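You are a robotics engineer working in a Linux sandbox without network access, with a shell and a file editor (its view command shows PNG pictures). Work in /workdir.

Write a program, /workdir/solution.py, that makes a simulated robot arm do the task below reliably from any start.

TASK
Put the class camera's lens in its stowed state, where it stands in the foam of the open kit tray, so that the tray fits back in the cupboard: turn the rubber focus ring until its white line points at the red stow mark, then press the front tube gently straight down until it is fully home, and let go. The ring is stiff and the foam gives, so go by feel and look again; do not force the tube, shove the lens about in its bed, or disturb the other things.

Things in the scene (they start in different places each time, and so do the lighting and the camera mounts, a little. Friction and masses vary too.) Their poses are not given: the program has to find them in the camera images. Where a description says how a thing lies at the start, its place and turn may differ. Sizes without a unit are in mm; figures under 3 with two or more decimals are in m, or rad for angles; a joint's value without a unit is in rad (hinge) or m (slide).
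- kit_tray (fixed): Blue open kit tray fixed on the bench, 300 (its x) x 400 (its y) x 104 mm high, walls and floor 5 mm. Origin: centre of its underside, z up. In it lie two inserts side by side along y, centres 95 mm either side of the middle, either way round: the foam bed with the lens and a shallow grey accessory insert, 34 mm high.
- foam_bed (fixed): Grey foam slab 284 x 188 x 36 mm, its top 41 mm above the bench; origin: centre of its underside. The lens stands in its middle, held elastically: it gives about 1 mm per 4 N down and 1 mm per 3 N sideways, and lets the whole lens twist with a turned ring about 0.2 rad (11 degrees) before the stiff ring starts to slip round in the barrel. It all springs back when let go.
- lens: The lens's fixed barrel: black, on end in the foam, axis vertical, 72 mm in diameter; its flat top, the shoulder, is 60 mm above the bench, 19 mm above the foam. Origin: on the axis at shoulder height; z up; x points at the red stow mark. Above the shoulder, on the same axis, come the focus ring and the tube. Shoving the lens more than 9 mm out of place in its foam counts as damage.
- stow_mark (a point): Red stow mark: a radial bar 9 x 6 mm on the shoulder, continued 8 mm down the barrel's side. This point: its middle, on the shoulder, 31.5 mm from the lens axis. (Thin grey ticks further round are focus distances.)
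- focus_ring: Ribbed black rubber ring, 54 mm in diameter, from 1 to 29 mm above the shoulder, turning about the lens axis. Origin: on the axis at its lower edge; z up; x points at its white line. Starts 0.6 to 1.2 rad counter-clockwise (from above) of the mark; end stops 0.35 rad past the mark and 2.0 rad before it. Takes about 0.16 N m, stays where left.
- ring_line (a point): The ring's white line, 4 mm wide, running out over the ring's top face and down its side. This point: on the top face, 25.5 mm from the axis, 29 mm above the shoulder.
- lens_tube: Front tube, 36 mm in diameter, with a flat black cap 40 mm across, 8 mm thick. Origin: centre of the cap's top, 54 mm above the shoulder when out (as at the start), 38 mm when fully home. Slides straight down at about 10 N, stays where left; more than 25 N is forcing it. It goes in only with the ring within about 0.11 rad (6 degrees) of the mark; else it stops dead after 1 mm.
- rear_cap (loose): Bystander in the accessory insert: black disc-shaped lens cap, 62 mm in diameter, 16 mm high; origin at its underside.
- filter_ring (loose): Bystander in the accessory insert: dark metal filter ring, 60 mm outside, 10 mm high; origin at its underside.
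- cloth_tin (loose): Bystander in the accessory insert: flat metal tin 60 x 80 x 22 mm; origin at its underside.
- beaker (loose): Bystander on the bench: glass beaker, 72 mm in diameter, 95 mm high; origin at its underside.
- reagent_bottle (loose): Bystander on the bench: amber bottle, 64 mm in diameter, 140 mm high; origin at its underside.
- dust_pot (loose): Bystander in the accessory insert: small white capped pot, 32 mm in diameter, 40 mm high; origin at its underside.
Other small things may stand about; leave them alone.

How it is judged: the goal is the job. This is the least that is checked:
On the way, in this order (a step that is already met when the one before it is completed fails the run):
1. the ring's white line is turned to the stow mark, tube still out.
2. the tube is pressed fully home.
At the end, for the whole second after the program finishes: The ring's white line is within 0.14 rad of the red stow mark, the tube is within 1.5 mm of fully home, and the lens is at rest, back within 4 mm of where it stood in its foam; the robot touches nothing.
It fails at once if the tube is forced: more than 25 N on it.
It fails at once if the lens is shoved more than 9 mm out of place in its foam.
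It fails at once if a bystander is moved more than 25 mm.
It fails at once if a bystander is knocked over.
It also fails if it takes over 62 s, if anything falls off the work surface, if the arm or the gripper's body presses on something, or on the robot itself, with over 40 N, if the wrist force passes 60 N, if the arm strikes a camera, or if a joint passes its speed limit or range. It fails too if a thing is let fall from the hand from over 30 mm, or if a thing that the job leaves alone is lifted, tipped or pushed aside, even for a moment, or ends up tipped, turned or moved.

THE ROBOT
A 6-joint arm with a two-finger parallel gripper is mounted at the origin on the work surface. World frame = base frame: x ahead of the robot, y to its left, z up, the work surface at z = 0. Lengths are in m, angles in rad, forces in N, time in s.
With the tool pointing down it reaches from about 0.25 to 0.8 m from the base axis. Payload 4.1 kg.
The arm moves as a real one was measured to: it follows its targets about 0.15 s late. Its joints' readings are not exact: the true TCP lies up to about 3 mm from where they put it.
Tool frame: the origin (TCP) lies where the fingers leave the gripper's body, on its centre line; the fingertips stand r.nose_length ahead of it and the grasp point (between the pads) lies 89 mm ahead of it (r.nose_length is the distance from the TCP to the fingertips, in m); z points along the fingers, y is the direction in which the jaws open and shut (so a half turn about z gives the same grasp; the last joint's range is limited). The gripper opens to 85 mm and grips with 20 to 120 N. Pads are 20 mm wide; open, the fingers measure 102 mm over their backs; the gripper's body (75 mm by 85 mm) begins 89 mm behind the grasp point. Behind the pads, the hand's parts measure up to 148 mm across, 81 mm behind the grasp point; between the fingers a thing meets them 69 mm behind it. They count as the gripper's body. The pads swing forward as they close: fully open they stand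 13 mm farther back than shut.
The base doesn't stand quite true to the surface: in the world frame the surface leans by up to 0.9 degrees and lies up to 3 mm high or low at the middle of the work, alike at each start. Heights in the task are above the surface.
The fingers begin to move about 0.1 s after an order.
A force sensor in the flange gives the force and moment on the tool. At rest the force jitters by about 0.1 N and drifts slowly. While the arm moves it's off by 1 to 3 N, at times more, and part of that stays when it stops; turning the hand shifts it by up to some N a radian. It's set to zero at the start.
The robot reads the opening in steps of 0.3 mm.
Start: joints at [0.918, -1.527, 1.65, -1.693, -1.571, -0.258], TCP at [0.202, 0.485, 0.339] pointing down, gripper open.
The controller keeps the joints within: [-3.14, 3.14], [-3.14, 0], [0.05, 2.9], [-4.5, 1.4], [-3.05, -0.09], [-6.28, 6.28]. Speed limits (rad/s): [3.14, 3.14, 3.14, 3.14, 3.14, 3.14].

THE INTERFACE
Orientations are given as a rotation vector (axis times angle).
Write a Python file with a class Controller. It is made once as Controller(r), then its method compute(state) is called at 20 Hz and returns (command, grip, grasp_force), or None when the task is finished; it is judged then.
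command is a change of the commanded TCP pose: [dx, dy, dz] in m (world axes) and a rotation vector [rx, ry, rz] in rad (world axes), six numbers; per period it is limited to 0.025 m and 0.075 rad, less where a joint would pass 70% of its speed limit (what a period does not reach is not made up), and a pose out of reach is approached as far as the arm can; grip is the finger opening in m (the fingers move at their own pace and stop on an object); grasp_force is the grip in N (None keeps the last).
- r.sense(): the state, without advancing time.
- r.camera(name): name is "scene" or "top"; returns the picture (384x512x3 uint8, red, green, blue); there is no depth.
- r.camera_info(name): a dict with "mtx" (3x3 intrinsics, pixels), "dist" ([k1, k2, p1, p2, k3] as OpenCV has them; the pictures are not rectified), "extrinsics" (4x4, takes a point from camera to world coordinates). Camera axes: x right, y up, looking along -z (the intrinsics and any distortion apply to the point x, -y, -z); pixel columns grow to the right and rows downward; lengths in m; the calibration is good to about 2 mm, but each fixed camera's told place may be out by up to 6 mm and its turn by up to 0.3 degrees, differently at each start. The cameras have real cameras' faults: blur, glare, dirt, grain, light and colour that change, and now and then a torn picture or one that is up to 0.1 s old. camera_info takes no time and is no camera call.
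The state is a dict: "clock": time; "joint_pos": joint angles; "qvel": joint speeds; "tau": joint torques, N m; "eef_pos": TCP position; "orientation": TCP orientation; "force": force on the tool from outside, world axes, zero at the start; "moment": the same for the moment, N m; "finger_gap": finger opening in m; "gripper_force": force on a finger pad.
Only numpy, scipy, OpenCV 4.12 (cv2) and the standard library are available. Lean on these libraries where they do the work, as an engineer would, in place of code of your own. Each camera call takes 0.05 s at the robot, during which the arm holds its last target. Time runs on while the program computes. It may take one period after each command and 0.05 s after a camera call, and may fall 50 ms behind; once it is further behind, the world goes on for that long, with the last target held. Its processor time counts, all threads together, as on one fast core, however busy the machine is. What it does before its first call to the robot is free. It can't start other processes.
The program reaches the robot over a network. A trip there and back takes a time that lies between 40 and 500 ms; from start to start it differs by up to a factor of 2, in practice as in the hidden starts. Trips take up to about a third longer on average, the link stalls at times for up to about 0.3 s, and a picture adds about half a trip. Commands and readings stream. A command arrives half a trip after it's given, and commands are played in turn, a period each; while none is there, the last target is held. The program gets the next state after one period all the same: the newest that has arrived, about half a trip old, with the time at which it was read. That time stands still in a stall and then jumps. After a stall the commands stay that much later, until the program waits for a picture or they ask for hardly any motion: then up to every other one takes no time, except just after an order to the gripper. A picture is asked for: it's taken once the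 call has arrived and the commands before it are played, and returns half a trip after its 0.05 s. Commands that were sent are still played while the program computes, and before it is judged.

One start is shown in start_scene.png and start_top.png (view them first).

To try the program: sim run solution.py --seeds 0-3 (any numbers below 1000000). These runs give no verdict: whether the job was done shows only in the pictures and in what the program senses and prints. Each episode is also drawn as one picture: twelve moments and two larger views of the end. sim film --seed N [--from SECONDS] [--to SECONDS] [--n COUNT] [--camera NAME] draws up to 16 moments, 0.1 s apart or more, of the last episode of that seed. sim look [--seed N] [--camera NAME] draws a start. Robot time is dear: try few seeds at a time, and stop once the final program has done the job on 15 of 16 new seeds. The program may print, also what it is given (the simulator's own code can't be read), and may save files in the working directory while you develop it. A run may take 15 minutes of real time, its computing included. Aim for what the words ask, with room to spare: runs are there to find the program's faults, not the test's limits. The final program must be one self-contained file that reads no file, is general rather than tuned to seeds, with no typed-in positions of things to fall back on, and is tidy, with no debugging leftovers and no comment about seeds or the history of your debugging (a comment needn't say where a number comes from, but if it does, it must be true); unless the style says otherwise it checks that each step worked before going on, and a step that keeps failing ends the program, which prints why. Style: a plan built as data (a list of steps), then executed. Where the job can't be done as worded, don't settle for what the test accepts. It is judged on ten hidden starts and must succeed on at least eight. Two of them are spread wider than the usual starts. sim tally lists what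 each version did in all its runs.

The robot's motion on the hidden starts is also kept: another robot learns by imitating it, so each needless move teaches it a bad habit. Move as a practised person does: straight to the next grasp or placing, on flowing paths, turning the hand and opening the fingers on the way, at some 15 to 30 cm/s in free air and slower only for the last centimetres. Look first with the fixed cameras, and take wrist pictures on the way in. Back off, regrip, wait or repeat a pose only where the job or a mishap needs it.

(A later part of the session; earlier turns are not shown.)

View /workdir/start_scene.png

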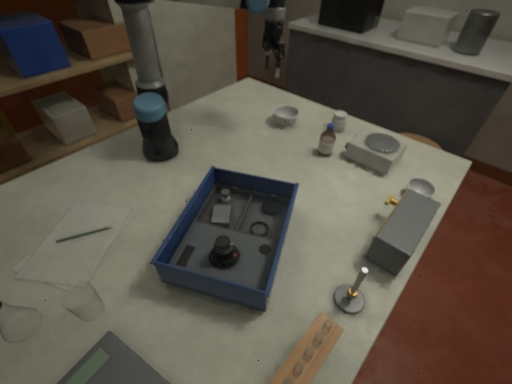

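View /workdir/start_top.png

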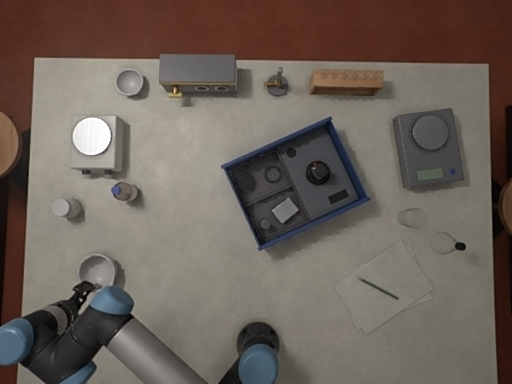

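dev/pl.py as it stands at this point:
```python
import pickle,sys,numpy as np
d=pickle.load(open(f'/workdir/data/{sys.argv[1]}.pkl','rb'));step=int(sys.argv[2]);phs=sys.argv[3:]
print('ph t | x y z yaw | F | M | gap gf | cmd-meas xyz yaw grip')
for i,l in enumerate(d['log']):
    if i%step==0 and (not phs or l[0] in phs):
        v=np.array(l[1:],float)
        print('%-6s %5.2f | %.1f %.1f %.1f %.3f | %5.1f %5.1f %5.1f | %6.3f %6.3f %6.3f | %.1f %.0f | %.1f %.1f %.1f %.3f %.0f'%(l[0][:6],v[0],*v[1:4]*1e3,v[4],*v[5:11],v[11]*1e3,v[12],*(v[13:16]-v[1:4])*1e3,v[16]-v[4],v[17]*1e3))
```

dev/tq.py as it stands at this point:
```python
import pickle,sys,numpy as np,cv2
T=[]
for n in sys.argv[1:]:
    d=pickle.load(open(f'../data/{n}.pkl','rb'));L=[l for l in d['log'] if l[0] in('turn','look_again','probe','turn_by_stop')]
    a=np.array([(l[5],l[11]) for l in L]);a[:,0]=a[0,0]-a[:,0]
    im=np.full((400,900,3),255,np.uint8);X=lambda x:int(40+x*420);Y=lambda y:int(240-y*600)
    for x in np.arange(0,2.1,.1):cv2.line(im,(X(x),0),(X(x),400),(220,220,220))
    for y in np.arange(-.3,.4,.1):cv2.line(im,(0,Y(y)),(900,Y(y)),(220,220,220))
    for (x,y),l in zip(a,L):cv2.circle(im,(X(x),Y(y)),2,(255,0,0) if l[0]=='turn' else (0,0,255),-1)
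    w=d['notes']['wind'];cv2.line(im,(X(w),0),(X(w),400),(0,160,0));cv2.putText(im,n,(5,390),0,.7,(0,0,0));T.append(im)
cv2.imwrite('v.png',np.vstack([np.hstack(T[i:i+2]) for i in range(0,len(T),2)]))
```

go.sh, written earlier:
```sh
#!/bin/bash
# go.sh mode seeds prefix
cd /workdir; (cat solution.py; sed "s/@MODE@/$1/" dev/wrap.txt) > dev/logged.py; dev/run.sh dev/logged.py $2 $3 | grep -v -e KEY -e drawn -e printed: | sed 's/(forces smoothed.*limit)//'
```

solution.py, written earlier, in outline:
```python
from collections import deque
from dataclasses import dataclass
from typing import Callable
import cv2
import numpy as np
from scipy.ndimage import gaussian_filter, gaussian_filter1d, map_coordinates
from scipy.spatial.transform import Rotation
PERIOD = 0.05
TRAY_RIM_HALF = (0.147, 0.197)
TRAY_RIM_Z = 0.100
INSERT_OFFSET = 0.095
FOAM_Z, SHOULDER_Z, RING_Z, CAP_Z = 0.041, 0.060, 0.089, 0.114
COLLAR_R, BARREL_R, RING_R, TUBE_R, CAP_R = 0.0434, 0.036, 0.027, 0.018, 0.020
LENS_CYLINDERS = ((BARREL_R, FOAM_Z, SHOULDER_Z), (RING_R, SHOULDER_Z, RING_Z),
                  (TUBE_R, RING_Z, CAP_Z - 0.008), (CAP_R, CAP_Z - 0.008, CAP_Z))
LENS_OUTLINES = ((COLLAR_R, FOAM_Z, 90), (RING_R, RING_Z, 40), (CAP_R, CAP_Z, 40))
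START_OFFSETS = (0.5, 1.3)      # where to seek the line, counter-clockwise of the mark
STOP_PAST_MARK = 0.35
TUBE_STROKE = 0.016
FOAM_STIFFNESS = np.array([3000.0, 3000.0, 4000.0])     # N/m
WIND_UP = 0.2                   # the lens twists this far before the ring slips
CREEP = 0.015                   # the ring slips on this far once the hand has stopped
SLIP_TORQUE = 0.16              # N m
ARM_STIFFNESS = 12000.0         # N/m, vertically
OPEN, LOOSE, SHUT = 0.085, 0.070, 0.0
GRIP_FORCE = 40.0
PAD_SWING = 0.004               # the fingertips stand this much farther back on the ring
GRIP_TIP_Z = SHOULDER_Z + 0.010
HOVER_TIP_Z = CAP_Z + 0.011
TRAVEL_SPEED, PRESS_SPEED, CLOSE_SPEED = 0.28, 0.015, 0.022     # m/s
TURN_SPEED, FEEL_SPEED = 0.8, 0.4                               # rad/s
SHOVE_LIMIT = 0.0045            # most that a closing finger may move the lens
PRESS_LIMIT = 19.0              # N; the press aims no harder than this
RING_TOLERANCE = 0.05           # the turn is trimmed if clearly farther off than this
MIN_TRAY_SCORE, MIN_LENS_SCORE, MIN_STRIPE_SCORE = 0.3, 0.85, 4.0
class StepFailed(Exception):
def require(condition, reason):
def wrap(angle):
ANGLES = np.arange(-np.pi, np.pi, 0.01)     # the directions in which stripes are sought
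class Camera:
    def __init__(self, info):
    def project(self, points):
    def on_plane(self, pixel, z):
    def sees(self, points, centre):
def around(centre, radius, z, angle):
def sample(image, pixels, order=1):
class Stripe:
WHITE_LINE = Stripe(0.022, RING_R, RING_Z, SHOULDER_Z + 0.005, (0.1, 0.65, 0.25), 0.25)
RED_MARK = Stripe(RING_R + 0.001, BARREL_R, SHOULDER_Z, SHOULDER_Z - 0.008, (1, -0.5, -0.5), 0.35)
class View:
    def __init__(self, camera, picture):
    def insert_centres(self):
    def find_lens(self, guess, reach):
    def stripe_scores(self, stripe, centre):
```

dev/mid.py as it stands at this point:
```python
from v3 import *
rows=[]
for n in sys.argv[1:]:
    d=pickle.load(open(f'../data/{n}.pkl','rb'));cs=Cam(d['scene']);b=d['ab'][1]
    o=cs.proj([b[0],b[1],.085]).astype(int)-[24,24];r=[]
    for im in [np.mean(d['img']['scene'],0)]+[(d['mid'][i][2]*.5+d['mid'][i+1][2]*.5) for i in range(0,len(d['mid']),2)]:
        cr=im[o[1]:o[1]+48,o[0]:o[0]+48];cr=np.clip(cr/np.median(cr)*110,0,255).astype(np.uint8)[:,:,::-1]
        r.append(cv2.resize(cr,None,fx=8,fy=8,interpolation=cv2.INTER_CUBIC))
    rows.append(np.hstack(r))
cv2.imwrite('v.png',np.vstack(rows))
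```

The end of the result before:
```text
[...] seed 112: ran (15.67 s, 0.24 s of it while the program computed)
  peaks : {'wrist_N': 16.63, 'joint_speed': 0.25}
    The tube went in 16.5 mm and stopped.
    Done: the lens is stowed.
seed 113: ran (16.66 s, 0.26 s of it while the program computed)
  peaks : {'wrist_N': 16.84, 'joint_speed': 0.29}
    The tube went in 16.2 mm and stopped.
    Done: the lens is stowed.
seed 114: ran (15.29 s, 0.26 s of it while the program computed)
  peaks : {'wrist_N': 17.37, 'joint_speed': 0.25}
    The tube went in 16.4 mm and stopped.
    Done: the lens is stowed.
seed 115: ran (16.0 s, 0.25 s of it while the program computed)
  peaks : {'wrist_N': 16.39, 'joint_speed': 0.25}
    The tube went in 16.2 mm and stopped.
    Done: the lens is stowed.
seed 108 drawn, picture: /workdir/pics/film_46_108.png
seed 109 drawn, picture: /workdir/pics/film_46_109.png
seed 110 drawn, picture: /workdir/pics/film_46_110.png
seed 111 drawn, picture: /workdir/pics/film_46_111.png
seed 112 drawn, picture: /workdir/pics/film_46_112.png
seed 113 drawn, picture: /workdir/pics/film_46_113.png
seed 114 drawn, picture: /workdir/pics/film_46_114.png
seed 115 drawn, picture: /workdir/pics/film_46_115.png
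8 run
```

```bash
cd /workdir/dev; ./go.sh none 110 g; python3 - <<'E'
import pickle
d=pickle.load(open('../data/g110.pkl','rb'));d['notes']['wind']=.2;pickle.dump(d,open('../data/g110.pkl','wb'));print(d['notes'])
E
python3 pl.py g110 3 grip turn turn_by_stop | cut -c1-125 | head -90; python3 tq.py g110 g110; python3 - <<'E'
import sys,pickle,numpy as np,cv2
sys.path.insert(0,'/workdir');import solution as S
d=pickle.load(open('../data/g110.pkl','rb'));T=[]
for nm,ph,i,im in d['pics']:
    cam=S.Camera(d[nm]);o=cam.project([*d['notes']['c0'],.08]).astype(int)-[22,22]
    cr=im[o[1]:o[1]+44,o[0]:o[0]+44];cr=np.clip(cr/np.median(cr)*110,0,255).astype(np.uint8)[:,:,::-1];T.append(cv2.resize(cr,(450,450),interpolation=cv2.INTER_CUBIC))
a=cv2.imread('v.png');cv2.imwrite('v.png',np.vstack([a,np.hstack((T+T)[:4])]))
E
```

View /workdir/dev/v.png

```text
seed 110: ran (31.27 s, 0.22 s of it while the program computed)
  peaks : {'wrist_N': 18.46, 'joint_speed': 0.26}
      read: offset 0.92 score 2.3
      centre error [0.5 1.5]
    Trying again to press the tube home: the tube stopped after 2.2 mm
      centre error [ 1.5 -1.1]
    Trying again to press the tube home: the tube stopped after 2.2 mm
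      centre error [ 4.2 -5.4]
    Stopped: could not press the tube home: the tube stopped after 2.1 mm
      max shove mm 3.7
      press: median F 13.7 max 18.6 touch z 217.7 low 212.4
       survey@0.0 reach@0.8 grip@3.7 turn@5.0 look_again@6.3 hover@6.3 press@7.5 return_to_ring@9.5 grip@11.5 turn_by_stop@12.7 hover@16.2 press@17.5 return_to_ring@19.4 grip@21.4 turn_by_stop@22.5 hover@25.7 press@26.9
1 run
{'t': [('survey', 0.0), ('reach', 0.8), ('grip', 3.7), ('turn', 5.0), ('look_again', 6.3), ('hover', 6.3), ('press', 7.5), ('return_to_ring', 9.5), ('grip', 11.5), ('turn_by_stop', 12.7), ('hover', 16.2), ('press', 17.5), ('return_to_ring', 19.4), ('grip', 21.4), ('turn_by_stop', 22.5), ('hover', 25.7), ('press', 26.9)], 'c0': array([0.5322403 , 0.19499821]), 'mark': np.float64(-0.0015926535898600491), 'offset': 0.5, 'sc': None, 'c1': array([0.53640387, 0.18961847]), 'wind': 0.2}
ph t | x y z yaw | F | M | gap gf | cmd-meas xyz yaw grip
grip    3.79 | 532.2 195.0 174.1 0.498 |  -0.1   0.2   0.0 |  0.035 -0.071  0.001 | 70.0 0 | 0.0 0.0 -0.4 -0.000 67
grip    3.94 | 532.2 195.0 173.7 0.498 |   0.6   0.4  -0.1 |  0.015 -0.062  0.012 | 69.3 0 | 0.0 0.0 0.0 0.000 63
grip    4.09 | 532.2 195.0 173.7 0.498 |   0.4   0.5   0.0 |  0.018 -0.058  0.008 | 66.1 0 | 0.0 0.0 0.0 -0.000 60
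grip    4.23 | 532.3 195.0 173.7 0.498 |   0.8  -1.3   1.2 | -0.510 -0.303 -0.011 | 62.9 1 | 0.1 -0.1 0.1 -0.000 57
grip    4.39 | 532.5 194.7 174.0 0.498 |   1.2  -3.7   2.5 | -1.068 -0.584 -0.044 | 59.3 2 | 0.3 -0.7 0.3 0.000 54
grip    4.53 | 532.8 194.3 174.2 0.498 |   2.9  -7.2   4.2 | -2.156 -1.057 -0.094 | 56.4 4 | 0.5 -1.5 0.7 0.001 27
grip    4.69 | 533.3 193.5 174.8 0.498 |   2.2  -6.0   4.0 | -1.898 -0.936 -0.077 | 53.1 5 | 0.5 -1.5 0.7 0.001 27
grip    4.84 | 533.7 192.6 175.3 0.498 |   1.9  -4.2   5.1 | -1.491 -0.637 -0.052 | 49.9 40 | 0.5 -1.2 0.8 0.001 27
turn    4.99 | 534.0 191.8 175.8 0.498 |   1.0  -2.2   3.7 | -0.907 -0.435 -0.020 | 49.9 41 | 0.3 -0.6 0.7 -0.005 27
turn    5.12 | 534.2 191.4 176.2 0.498 |   1.0  -1.9   2.5 | -0.600 -0.318 -0.022 | 49.9 41 | 0.2 -0.5 0.5 -0.050 27
turn    5.28 | 534.3 191.1 176.5 0.492 |   0.6  -0.9   1.2 | -0.370 -0.230 -0.004 | 49.6 41 | 0.2 -0.3 0.2 -0.134 27
turn    5.44 | 534.4 191.0 176.7 0.452 |  -0.4   0.3   0.9 |  0.053 -0.058  0.056 | 49.6 41 | 0.0 -0.1 0.1 -0.214 27
turn    5.59 | 534.4 191.0 176.7 0.371 |  -0.6   2.3   0.3 |  0.646  0.213  0.142 | 49.6 41 | -0.1 0.4 0.0 -0.252 27
turn    5.74 | 534.3 191.3 176.7 0.259 |  -1.3   4.6   0.0 |  1.391  0.412  0.215 | 49.6 41 | -0.3 1.0 0.1 -0.260 27
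turn    5.89 | 534.1 191.9 176.7 0.141 |  -3.4   6.6   0.4 |  1.966  0.437  0.224 | 49.6 41 | -0.7 1.4 0.1 -0.237 27
turn    6.04 | 533.8 192.9 176.8 0.023 |  -2.6   8.0   0.6 |  2.335  0.282  0.217 | 49.6 41 | -0.7 1.7 0.0 -0.179 27
turn    6.18 | 533.4 193.8 176.8 -0.070 |  -1.7   7.9  -1.1 |  2.426 -0.061  0.222 | 49.6 41 | -0.6 2.0 -0.1 -0.109 27
grip   11.59 | 532.8 196.5 173.8 -0.179 |   0.2  -0.3  -0.0 |  0.013 -0.126  0.003 | 70.0 0 | 0.0 0.0 -0.1 -0.000 68
grip   11.72 | 532.8 196.6 173.7 -0.179 |   0.4  -0.7   0.7 |  0.012 -0.135  0.005 | 70.0 0 | 0.0 -0.0 -0.0 -0.000 64
grip   11.88 | 532.8 196.5 173.7 -0.179 |   0.0  -0.5   0.5 |  0.014 -0.147  0.004 | 69.7 0 | 0.0 -0.0 0.0 -0.000 61
grip   12.04 | 532.8 196.5 173.7 -0.179 |   0.3  -0.7   0.6 |  0.000 -0.127 -0.002 | 66.1 0 | 0.0 -0.1 0.1 -0.000 58
grip   12.19 | 532.8 196.5 173.7 -0.179 |   0.2  -0.7   0.8 |  0.006 -0.133  0.013 | 62.5 0 | -0.0 -0.1 0.0 -0.000 55
grip   12.34 | 532.8 196.5 173.7 -0.179 |   0.4  -0.4   0.4 |  0.006 -0.137  0.005 | 59.3 0 | 0.0 -0.1 0.1 -0.000 52
grip   12.48 | 532.9 196.4 173.8 -0.179 |   0.3   1.6   1.5 |  0.548 -0.214  0.014 | 56.4 1 | 0.0 0.2 0.2 0.000 27
grip   12.64 | 532.9 196.7 173.9 -0.179 |   0.9   2.5   2.7 |  0.832 -0.257  0.039 | 53.1 5 | 0.2 0.6 0.4 -0.000 27
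turn_b 12.78 | 532.9 196.8 174.1 -0.179 |   0.8   3.0   3.6 |  1.086 -0.214  0.047 | 50.5 32 | 0.2 0.8 0.7 -0.015 27
turn_b 12.93 | 533.0 197.1 174.3 -0.179 |   0.1   2.3   4.0 |  0.880 -0.082  0.039 | 49.9 41 | 0.0 0.7 0.9 -0.070 27
turn_b 13.09 | 533.1 197.6 174.7 -0.181 |   0.1   1.5   3.2 |  0.598 -0.040  0.020 | 49.9 41 | 0.0 0.4 0.7 -0.128 27
turn_b 13.22 | 533.1 197.8 175.0 -0.202 |  -0.0   1.6   1.2 |  0.645 -0.104  0.050 | 49.9 41 | -0.0 0.3 0.4 -0.167 27
turn_b 13.37 | 533.1 198.0 175.3 -0.250 |  -0.2   2.1   0.4 |  0.938 -0.289  0.083 | 49.6 41 | -0.0 0.5 0.1 -0.179 27
turn_b 13.54 | 533.1 198.3 175.5 -0.318 |   0.8   4.2   0.5 |  1.295 -0.472  0.161 | 49.6 41 | 0.1 0.9 0.0 -0.171 27
turn_b 13.69 | 533.1 198.7 175.5 -0.378 |   1.0   3.9   0.3 |  1.551 -0.687  0.198 | 49.6 41 | 0.3 1.1 -0.0 -0.171 27
turn_b 13.84 | 533.1 199.2 175.5 -0.438 |   1.2   5.4  -0.5 |  1.657 -0.835  0.249 | 49.6 41 | 0.3 1.3 -0.0 -0.172 27
turn_b 13.97 | 533.3 199.8 175.7 -0.491 |   1.9   4.9  -0.0 |  1.664 -0.958  0.284 | 49.6 41 | 0.4 1.3 -0.1 -0.178 27
turn_b 14.12 | 533.5 200.3 175.6 -0.547 |   1.9   5.4  -0.7 |  1.682 -1.114  0.315 | 49.6 41 | 0.6 1.4 -0.2 -0.142 27
turn_b 14.29 | 533.7 201.0 175.7 -0.617 |   2.0   4.9  -0.8 |  1.668 -1.317  0.315 | 49.6 41 | 0.5 1.2 -0.3 -0.072 27
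turn_b 14.43 | 534.0 201.6 175.7 -0.666 |   2.0   4.9  -1.0 |  1.594 -1.382  0.310 | 49.6 41 | 0.5 1.3 -0.3 -0.008 27
turn_b 14.58 | 534.2 202.2 175.6 -0.685 |   2.4   4.1  -0.3 |  1.274 -1.258  0.302 | 49.6 41 | 0.6 1.2 -0.1 0.071 27
turn_b 14.72 | 534.5 202.8 175.6 -0.683 |   1.4   3.4  -0.4 |  0.815 -1.086  0.276 | 49.6 41 | 0.5 0.9 -0.1 0.174 27
turn_b 14.88 | 534.8 203.2 175.6 -0.646 |  -0.1   0.8  -0.1 |  0.218 -0.656  0.207 | 49.6 41 | 0.1 0.5 -0.1 0.257 27
turn_b 15.04 | 534.9 203.4 175.5 -0.561 |  -1.7  -1.7   0.8 | -0.535 -0.069  0.113 | 49.6 42 | -0.3 -0.1 0.0 0.292 27
turn_b 15.19 | 534.8 203.3 175.4 -0.450 |  -3.0  -4.4   0.4 | -1.325  0.387 -0.021 | 49.6 42 | -0.7 -0.9 0.1 0.301 27
turn_b 15.34 | 534.6 202.9 175.2 -0.331 |  -3.8  -7.4   1.4 | -2.020  0.641 -0.132 | 49.6 42 | -0.9 -1.6 0.3 0.302 27
turn_b 15.49 | 534.2 202.1 175.3 -0.212 |  -2.7  -8.6   1.4 | -2.499  0.650 -0.225 | 49.6 42 | -0.7 -2.1 0.4 0.303 27
turn_b 15.64 | 533.9 201.0 175.3 -0.092 |  -2.1  -9.4   1.0 | -2.741  0.564 -0.289 | 49.6 42 | -0.6 -2.3 0.3 0.295 27
turn_b 15.79 | 533.6 199.8 175.4 0.028 |  -1.2 -10.1  -0.2 | -2.868  0.393 -0.372 | 49.6 42 | -0.4 -2.4 0.1 0.255 27
turn_b 15.94 | 533.5 198.4 175.5 0.144 |  -0.4 -10.3  -0.0 | -2.960  0.194 -0.365 | 49.6 42 | -0.1 -2.5 0.0 0.184 27
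turn_b 16.07 | 533.4 197.2 175.5 0.230 |   1.2 -10.2   0.5 | -2.856 -0.006 -0.356 | 49.6 42 | 0.1 -2.7 0.1 0.111 27
grip   21.49 | 533.8 193.9 174.0 0.341 |   0.1  -0.4   0.2 |  0.039 -0.086  0.004 | 70.0 0 | 0.0 0.0 -0.3 -0.000 67
grip   21.64 | 533.8 193.9 173.7 0.341 |  -0.5   0.2  -0.2 |  0.037 -0.101  0.003 | 69.3 0 | 0.0 -0.0 -0.0 -0.000 63
grip   21.78 | 533.8 193.9 173.7 0.341 |  -0.3  -0.6  -0.2 |  0.036 -0.104  0.000 | 66.1 0 | 0.0 -0.0 0.0 -0.000 60
grip   21.93 | 533.8 193.9 173.7 0.341 |  -0.2  -0.1   0.2 |  0.030 -0.095 -0.011 | 63.5 0 | -0.0 -0.0 0.0 -0.000 57
grip   22.08 | 533.8 193.9 173.7 0.341 |  -0.5  -0.2   0.1 |  0.025 -0.097 -0.012 | 59.6 0 | -0.0 0.0 0.0 0.000 54
grip   22.24 | 533.8 193.9 173.7 0.341 |  -0.1  -1.6   1.2 | -0.376 -0.214 -0.020 | 56.1 1 | -0.0 -0.2 0.1 0.000 27
grip   22.39 | 533.9 193.6 173.9 0.341 |   0.4  -2.5   2.4 | -0.875 -0.327 -0.027 | 52.8 8 | 0.1 -0.5 0.3 0.000 27
turn_b 22.52 | 534.0 193.5 174.1 0.341 |   0.0  -2.6   4.4 | -0.839 -0.223 -0.017 | 49.9 41 | 0.0 -0.7 0.7 -0.015 27
turn_b 22.69 | 534.2 193.0 174.5 0.340 |   0.4  -0.6   3.4 | -0.526 -0.152 -0.010 | 49.9 41 | 0.0 -0.3 0.7 -0.069 27
turn_b 22.84 | 534.1 192.7 174.8 0.325 |  -0.3  -0.5   1.6 | -0.194 -0.107  0.019 | 49.9 41 | -0.0 -0.1 0.4 -0.115 27
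turn_b 22.98 | 534.1 192.7 175.1 0.282 |  -0.5   0.7   0.7 |  0.171 -0.037  0.066 | 49.9 41 | -0.0 -0.1 0.1 -0.131 27
turn_b 23.14 | 534.1 192.8 175.2 0.222 |  -0.2   2.1   0.0 |  0.626  0.052  0.118 | 49.9 41 | -0.1 0.4 0.1 -0.131 27
turn_b 23.29 | 534.0 193.1 175.2 0.162 |  -0.8   3.3  -0.0 |  0.994  0.066  0.164 | 49.9 41 | -0.3 0.7 0.1 -0.131 27
turn_b 23.43 | 533.9 193.4 175.3 0.109 |  -1.7   4.5  -0.3 |  1.124  0.015  0.199 | 49.9 41 | -0.4 1.1 -0.1 -0.138 27
turn_b 23.58 | 533.7 194.1 175.3 0.046 |  -1.5   4.5  -0.5 |  1.192 -0.071  0.249 | 49.9 41 | -0.4 1.1 -0.1 -0.135 27
turn_b 23.73 | 533.6 194.7 175.2 -0.014 |  -0.9   4.4  -0.7 |  1.206 -0.218  0.283 | 49.9 41 | -0.3 1.1 -0.1 -0.115 27
turn_b 23.88 | 533.4 195.4 175.2 -0.074 |  -0.4   4.5   0.1 |  1.218 -0.341  0.312 | 49.9 41 | -0.2 1.1 0.0 -0.055 27
turn_b 24.03 | 533.3 196.1 175.3 -0.117 |  -0.3   4.6  -0.4 |  1.089 -0.443  0.291 | 49.9 41 | -0.1 1.1 -0.1 0.003 27
turn_b 24.19 | 533.3 196.6 175.3 -0.127 |  -0.1   2.4  -0.8 |  0.777 -0.480  0.273 | 49.9 41 | -0.1 0.7 -0.2 0.073 27
turn_b 24.33 | 533.3 197.1 175.2 -0.115 |  -0.4   1.3   0.1 |  0.325 -0.475  0.234 | 49.9 41 | -0.1 0.4 -0.0 0.166 27
turn_b 24.48 | 533.3 197.3 175.2 -0.064 |  -0.5  -0.6   0.1 | -0.261 -0.431  0.169 | 49.9 41 | -0.1 0.2 -0.0 0.235 27
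turn_b 24.63 | 533.3 197.2 175.2 0.028 |  -0.4  -3.7  -0.0 | -0.989 -0.412  0.084 | 49.9 41 | -0.1 -0.5 0.0 0.263 27
turn_b 24.78 | 533.3 196.9 175.2 0.143 |  -0.2  -5.8   0.5 | -1.768 -0.444 -0.025 | 49.9 41 | -0.1 -1.3 0.0 0.268 27
turn_b 24.93 | 533.4 196.2 175.3 0.262 |   0.5  -6.9   0.2 | -2.212 -0.600 -0.129 | 49.9 41 | 0.0 -1.7 -0.0 0.269 27
turn_b 25.08 | 533.5 195.1 175.3 0.382 |   1.7  -7.7   0.2 | -2.386 -0.840 -0.200 | 49.9 41 | 0.3 -1.8 -0.0 0.267 27
turn_b 25.23 | 533.7 193.9 175.3 0.501 |   3.0  -7.0  -1.1 | -2.411 -1.028 -0.281 | 49.9 41 | 0.7 -1.8 -0.1 0.238 27
turn_b 25.38 | 534.2 192.7 175.4 0.618 |   4.3  -6.7  -0.3 | -2.342 -1.219 -0.340 | 49.9 41 | 1.0 -1.5 -0.2 0.179 27
turn_b 25.53 | 534.7 191.7 175.4 0.715 |   5.0  -7.1  -1.1 | -2.190 -1.284 -0.353 | 49.9 41 | 1.2 -1.6 -0.2 0.106 27
```

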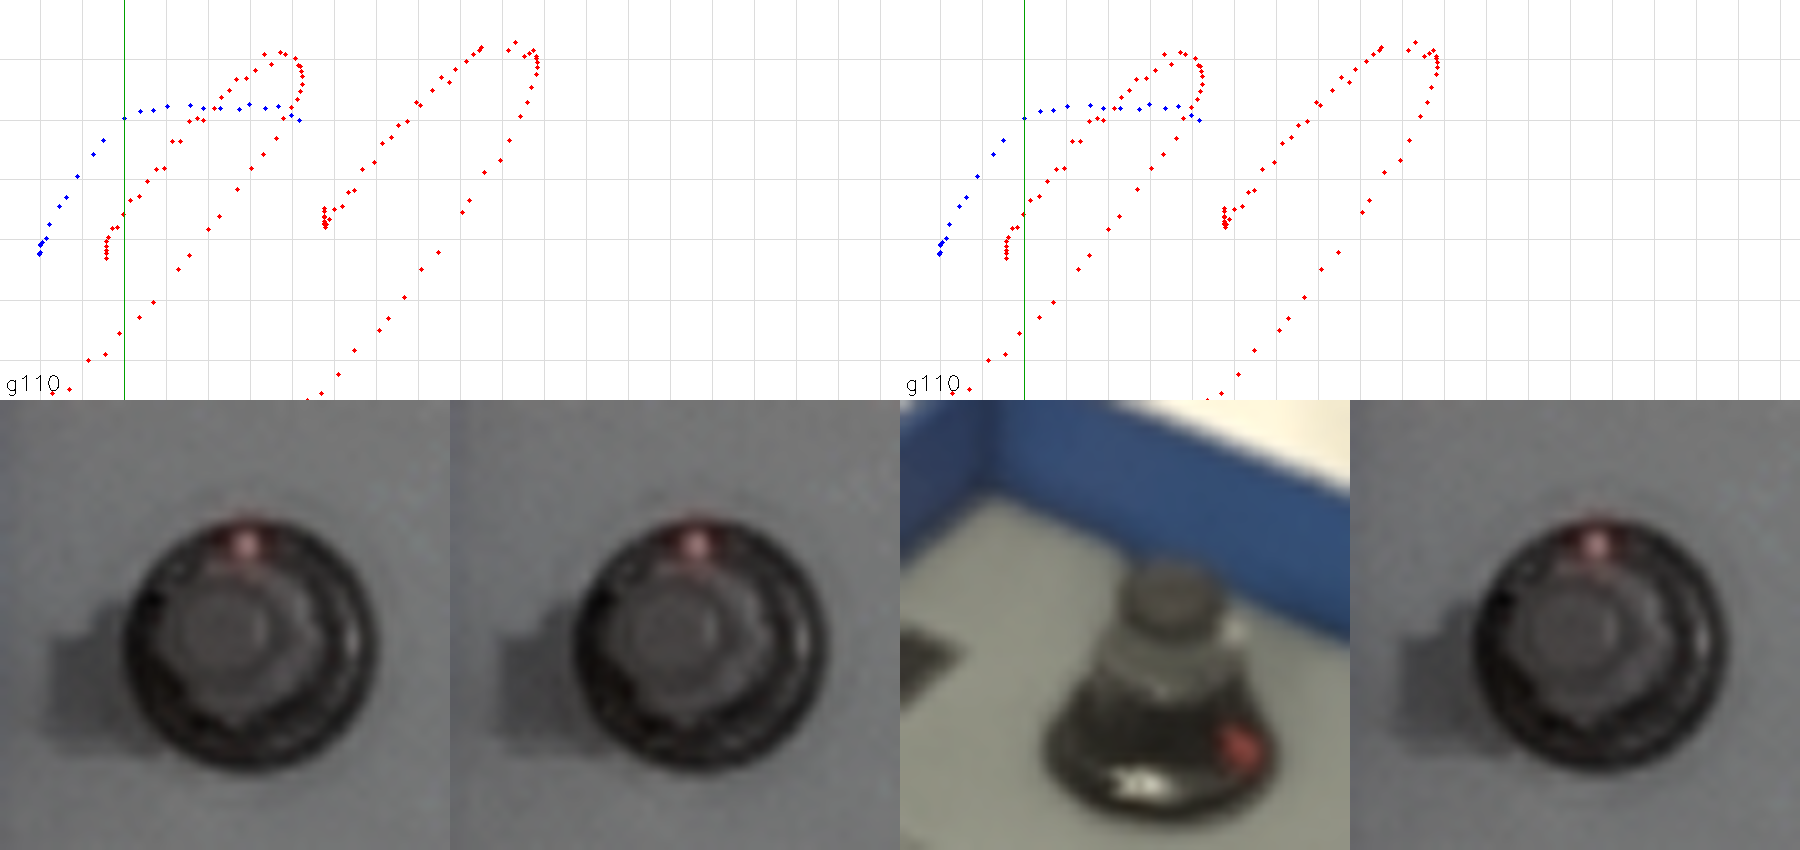

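```bash
cd /workdir/dev; python3 - <<'E'
import sys,pickle,numpy as np,cv2,itertools,glob
sys.path.insert(0,'/workdir');import solution as S
np.set_printoptions(suppress=True,precision=1,linewidth=200)
d=pickle.load(open('../data/g110.pkl','rb'));P=d['pics']
top=S.View(S.Camera(d['top']),np.mean([P[0][3],P[1][3]],0));sc=S.View(S.Camera(d['scene']),P[2][3])
for g in top.insert_centres():
    for v in (top,sc):
        for r in (7,10): s,c=v.find_lens(g,r);print(g*1e3,r,round(s,2),c*1e3)
g=d['notes']['c0'];si={v:v.find_lens(g,9)[1] for v in (top,sc)};print(S.read_ring(si,(.5,1.3)),S.triangulate(si)*1e3)
print('true centre from the turn vs estimates')
for f in sorted(glob.glob('../data/[pfg]*.pkl')):
    d=pickle.load(open(f,'rb'));P=d['pics']
    a=np.array([l[2:9] for l in d['log'] if l[0]=='turn']);a=a[abs(a[:,3]-a[0,3])>.003]
    q=(a[:,0]+a[:,4]/2600)+1j*(a[:,1]+a[:,5]/2600);A=np.c_[np.ones(len(q)),np.exp(1j*a[:,3])];(c,e),*_=np.linalg.lstsq(A,q,rcond=None);c=np.array([c.real,c.imag])
    top=S.View(S.Camera(d['top']),np.mean([P[0][3],P[1][3]],0));sc=S.View(S.Camera(d['scene']),P[2][3])
    si={v:v.find_lens(d['notes']['c0'],9)[1] for v in (top,sc)}
    print(f[8:-4],c*1e3,'e',np.array([e.real,e.imag])*1e3,'top',(si[top]-c)*1e3,'scene',(si[sc]-c)*1e3,'both',(S.triangulate(si)-c)*1e3)
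T=[]
for n in ('p6','f14','f15','g110'):
    d=pickle.load(open(f'../data/{n}.pkl','rb'));im=np.full((520,900,3),255,np.uint8);X=lambda x:int(200+x*500);Y=lambda y:int(280-y*550)
    for x in np.arange(-.4,1.5,.1):cv2.line(im,(X(x),0),(X(x),520),(220,220,220) if abs(x)>.01 else (0,0,0))
    for y in np.arange(-.5,.6,.1):cv2.line(im,(0,Y(y)),(900,Y(y)),(220,220,220) if abs(y)>.01 else (0,0,0))
    cols=iter([(255,0,0),(0,0,255),(0,160,0)])
    for ph,g in itertools.groupby(d['log'],lambda l:l[0]):
        if ph in('turn','turn_by_stop'):
            a=np.array([(l[5],l[11]) for l in g]);col=next(cols)
            for x,y in a:cv2.circle(im,(X(a[0,0]-x),Y(y)),2,col,-1)
    cv2.putText(im,n,(5,20),0,.7,(0,0,0));T.append(im)
cv2.imwrite('v.png',np.vstack([np.hstack(T[:2]),np.hstack(T[2:])]))
E
```

View /workdir/dev/v.png

```text
[530. 190.] 7 2.19 [532.2 195. ]
[530. 190.] 10 2.19 [532.2 195. ]
[530. 190.] 7 1.97 [552.1 187.5]
[530. 190.] 10 1.97 [552.1 187.5]
[530.   0.] 7 0.53 [541.8 -11.9]
[530.   0.] 10 0.53 [541.8 -11.9]
[530.   0.] 7 0.59 [515.7 -13.1]
[530.   0.] 10 0.59 [515.7 -13.1]
(np.float64(-0.011592653589859836), np.float64(0.9699999999999793), np.float64(6.848085901078233)) [541.2 194.5]
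true centre from the turn vs estimates
f0 [ 479.8 -129.6] e [7.8 0.5] top [4.7 3.7] scene [-3.5  2.2] both [0.7 2.3]
f13 [556.4  62.3] e [1.2 0.8] top [3.1 3.3] scene [-3.6  0.8] both [-0.5  1.5]
f14 [476.7 -28.6] e [1. 0.] top [-3.1  5.4] scene [-2.3  3.5] both [-2.9  4.6]
f15 [587.2 271.3] e [0.6 0. ] top [-0.6  3.4] scene [ 1.3 -0.8] both [-0.1  2.2]
g110 [544.4 197.4] e [-11.7  -1.3] top [-12.1  -2.4] scene [ 7.7 -9.8] both [-3.2 -2.9]
p10 [ 632.5 -211.5] e [1.6 0.7] top [-1.5  0.8] scene [-0.5  7.5] both [-0.7  4.8]
p11 [515.3  79. ] e [-7.3  0. ] top [-8.3 -0.7] scene [-4.9 -4.7] both [-7.  -2.1]
p12 [456.3 -45.6] e [2.4 0.5] top [-0.5  5.3] scene [ 5.3 -2.7] both [1.5 1.9]
p5 [670.2 115.1] e [-0.3  0.5] top [-1.2  1.6] scene [-1.5  1.8] both [-1.3  1.7]
p6 [654.8 -55. ] e [1.5 0.1] top [-0.8 -0.7] scene [0.  5.6] both [0.  2.5]
p7 [629.8  21.2] e [-0.4 -0.2] top [ 0.3 -0.8] scene [-2.4  4.5] both [-0.8  1.3]
p8 [479.3 230.4] e [-3.3  0.4] top [-0.6 -3.6] scene [  9.6 -10.2] both [ 3.2 -4.7]
p9 [592.2 100.1] e [ 3.  -0.9] top [7.4 2.8] scene [-5.2  5.5] both [1.1 2.7]
```

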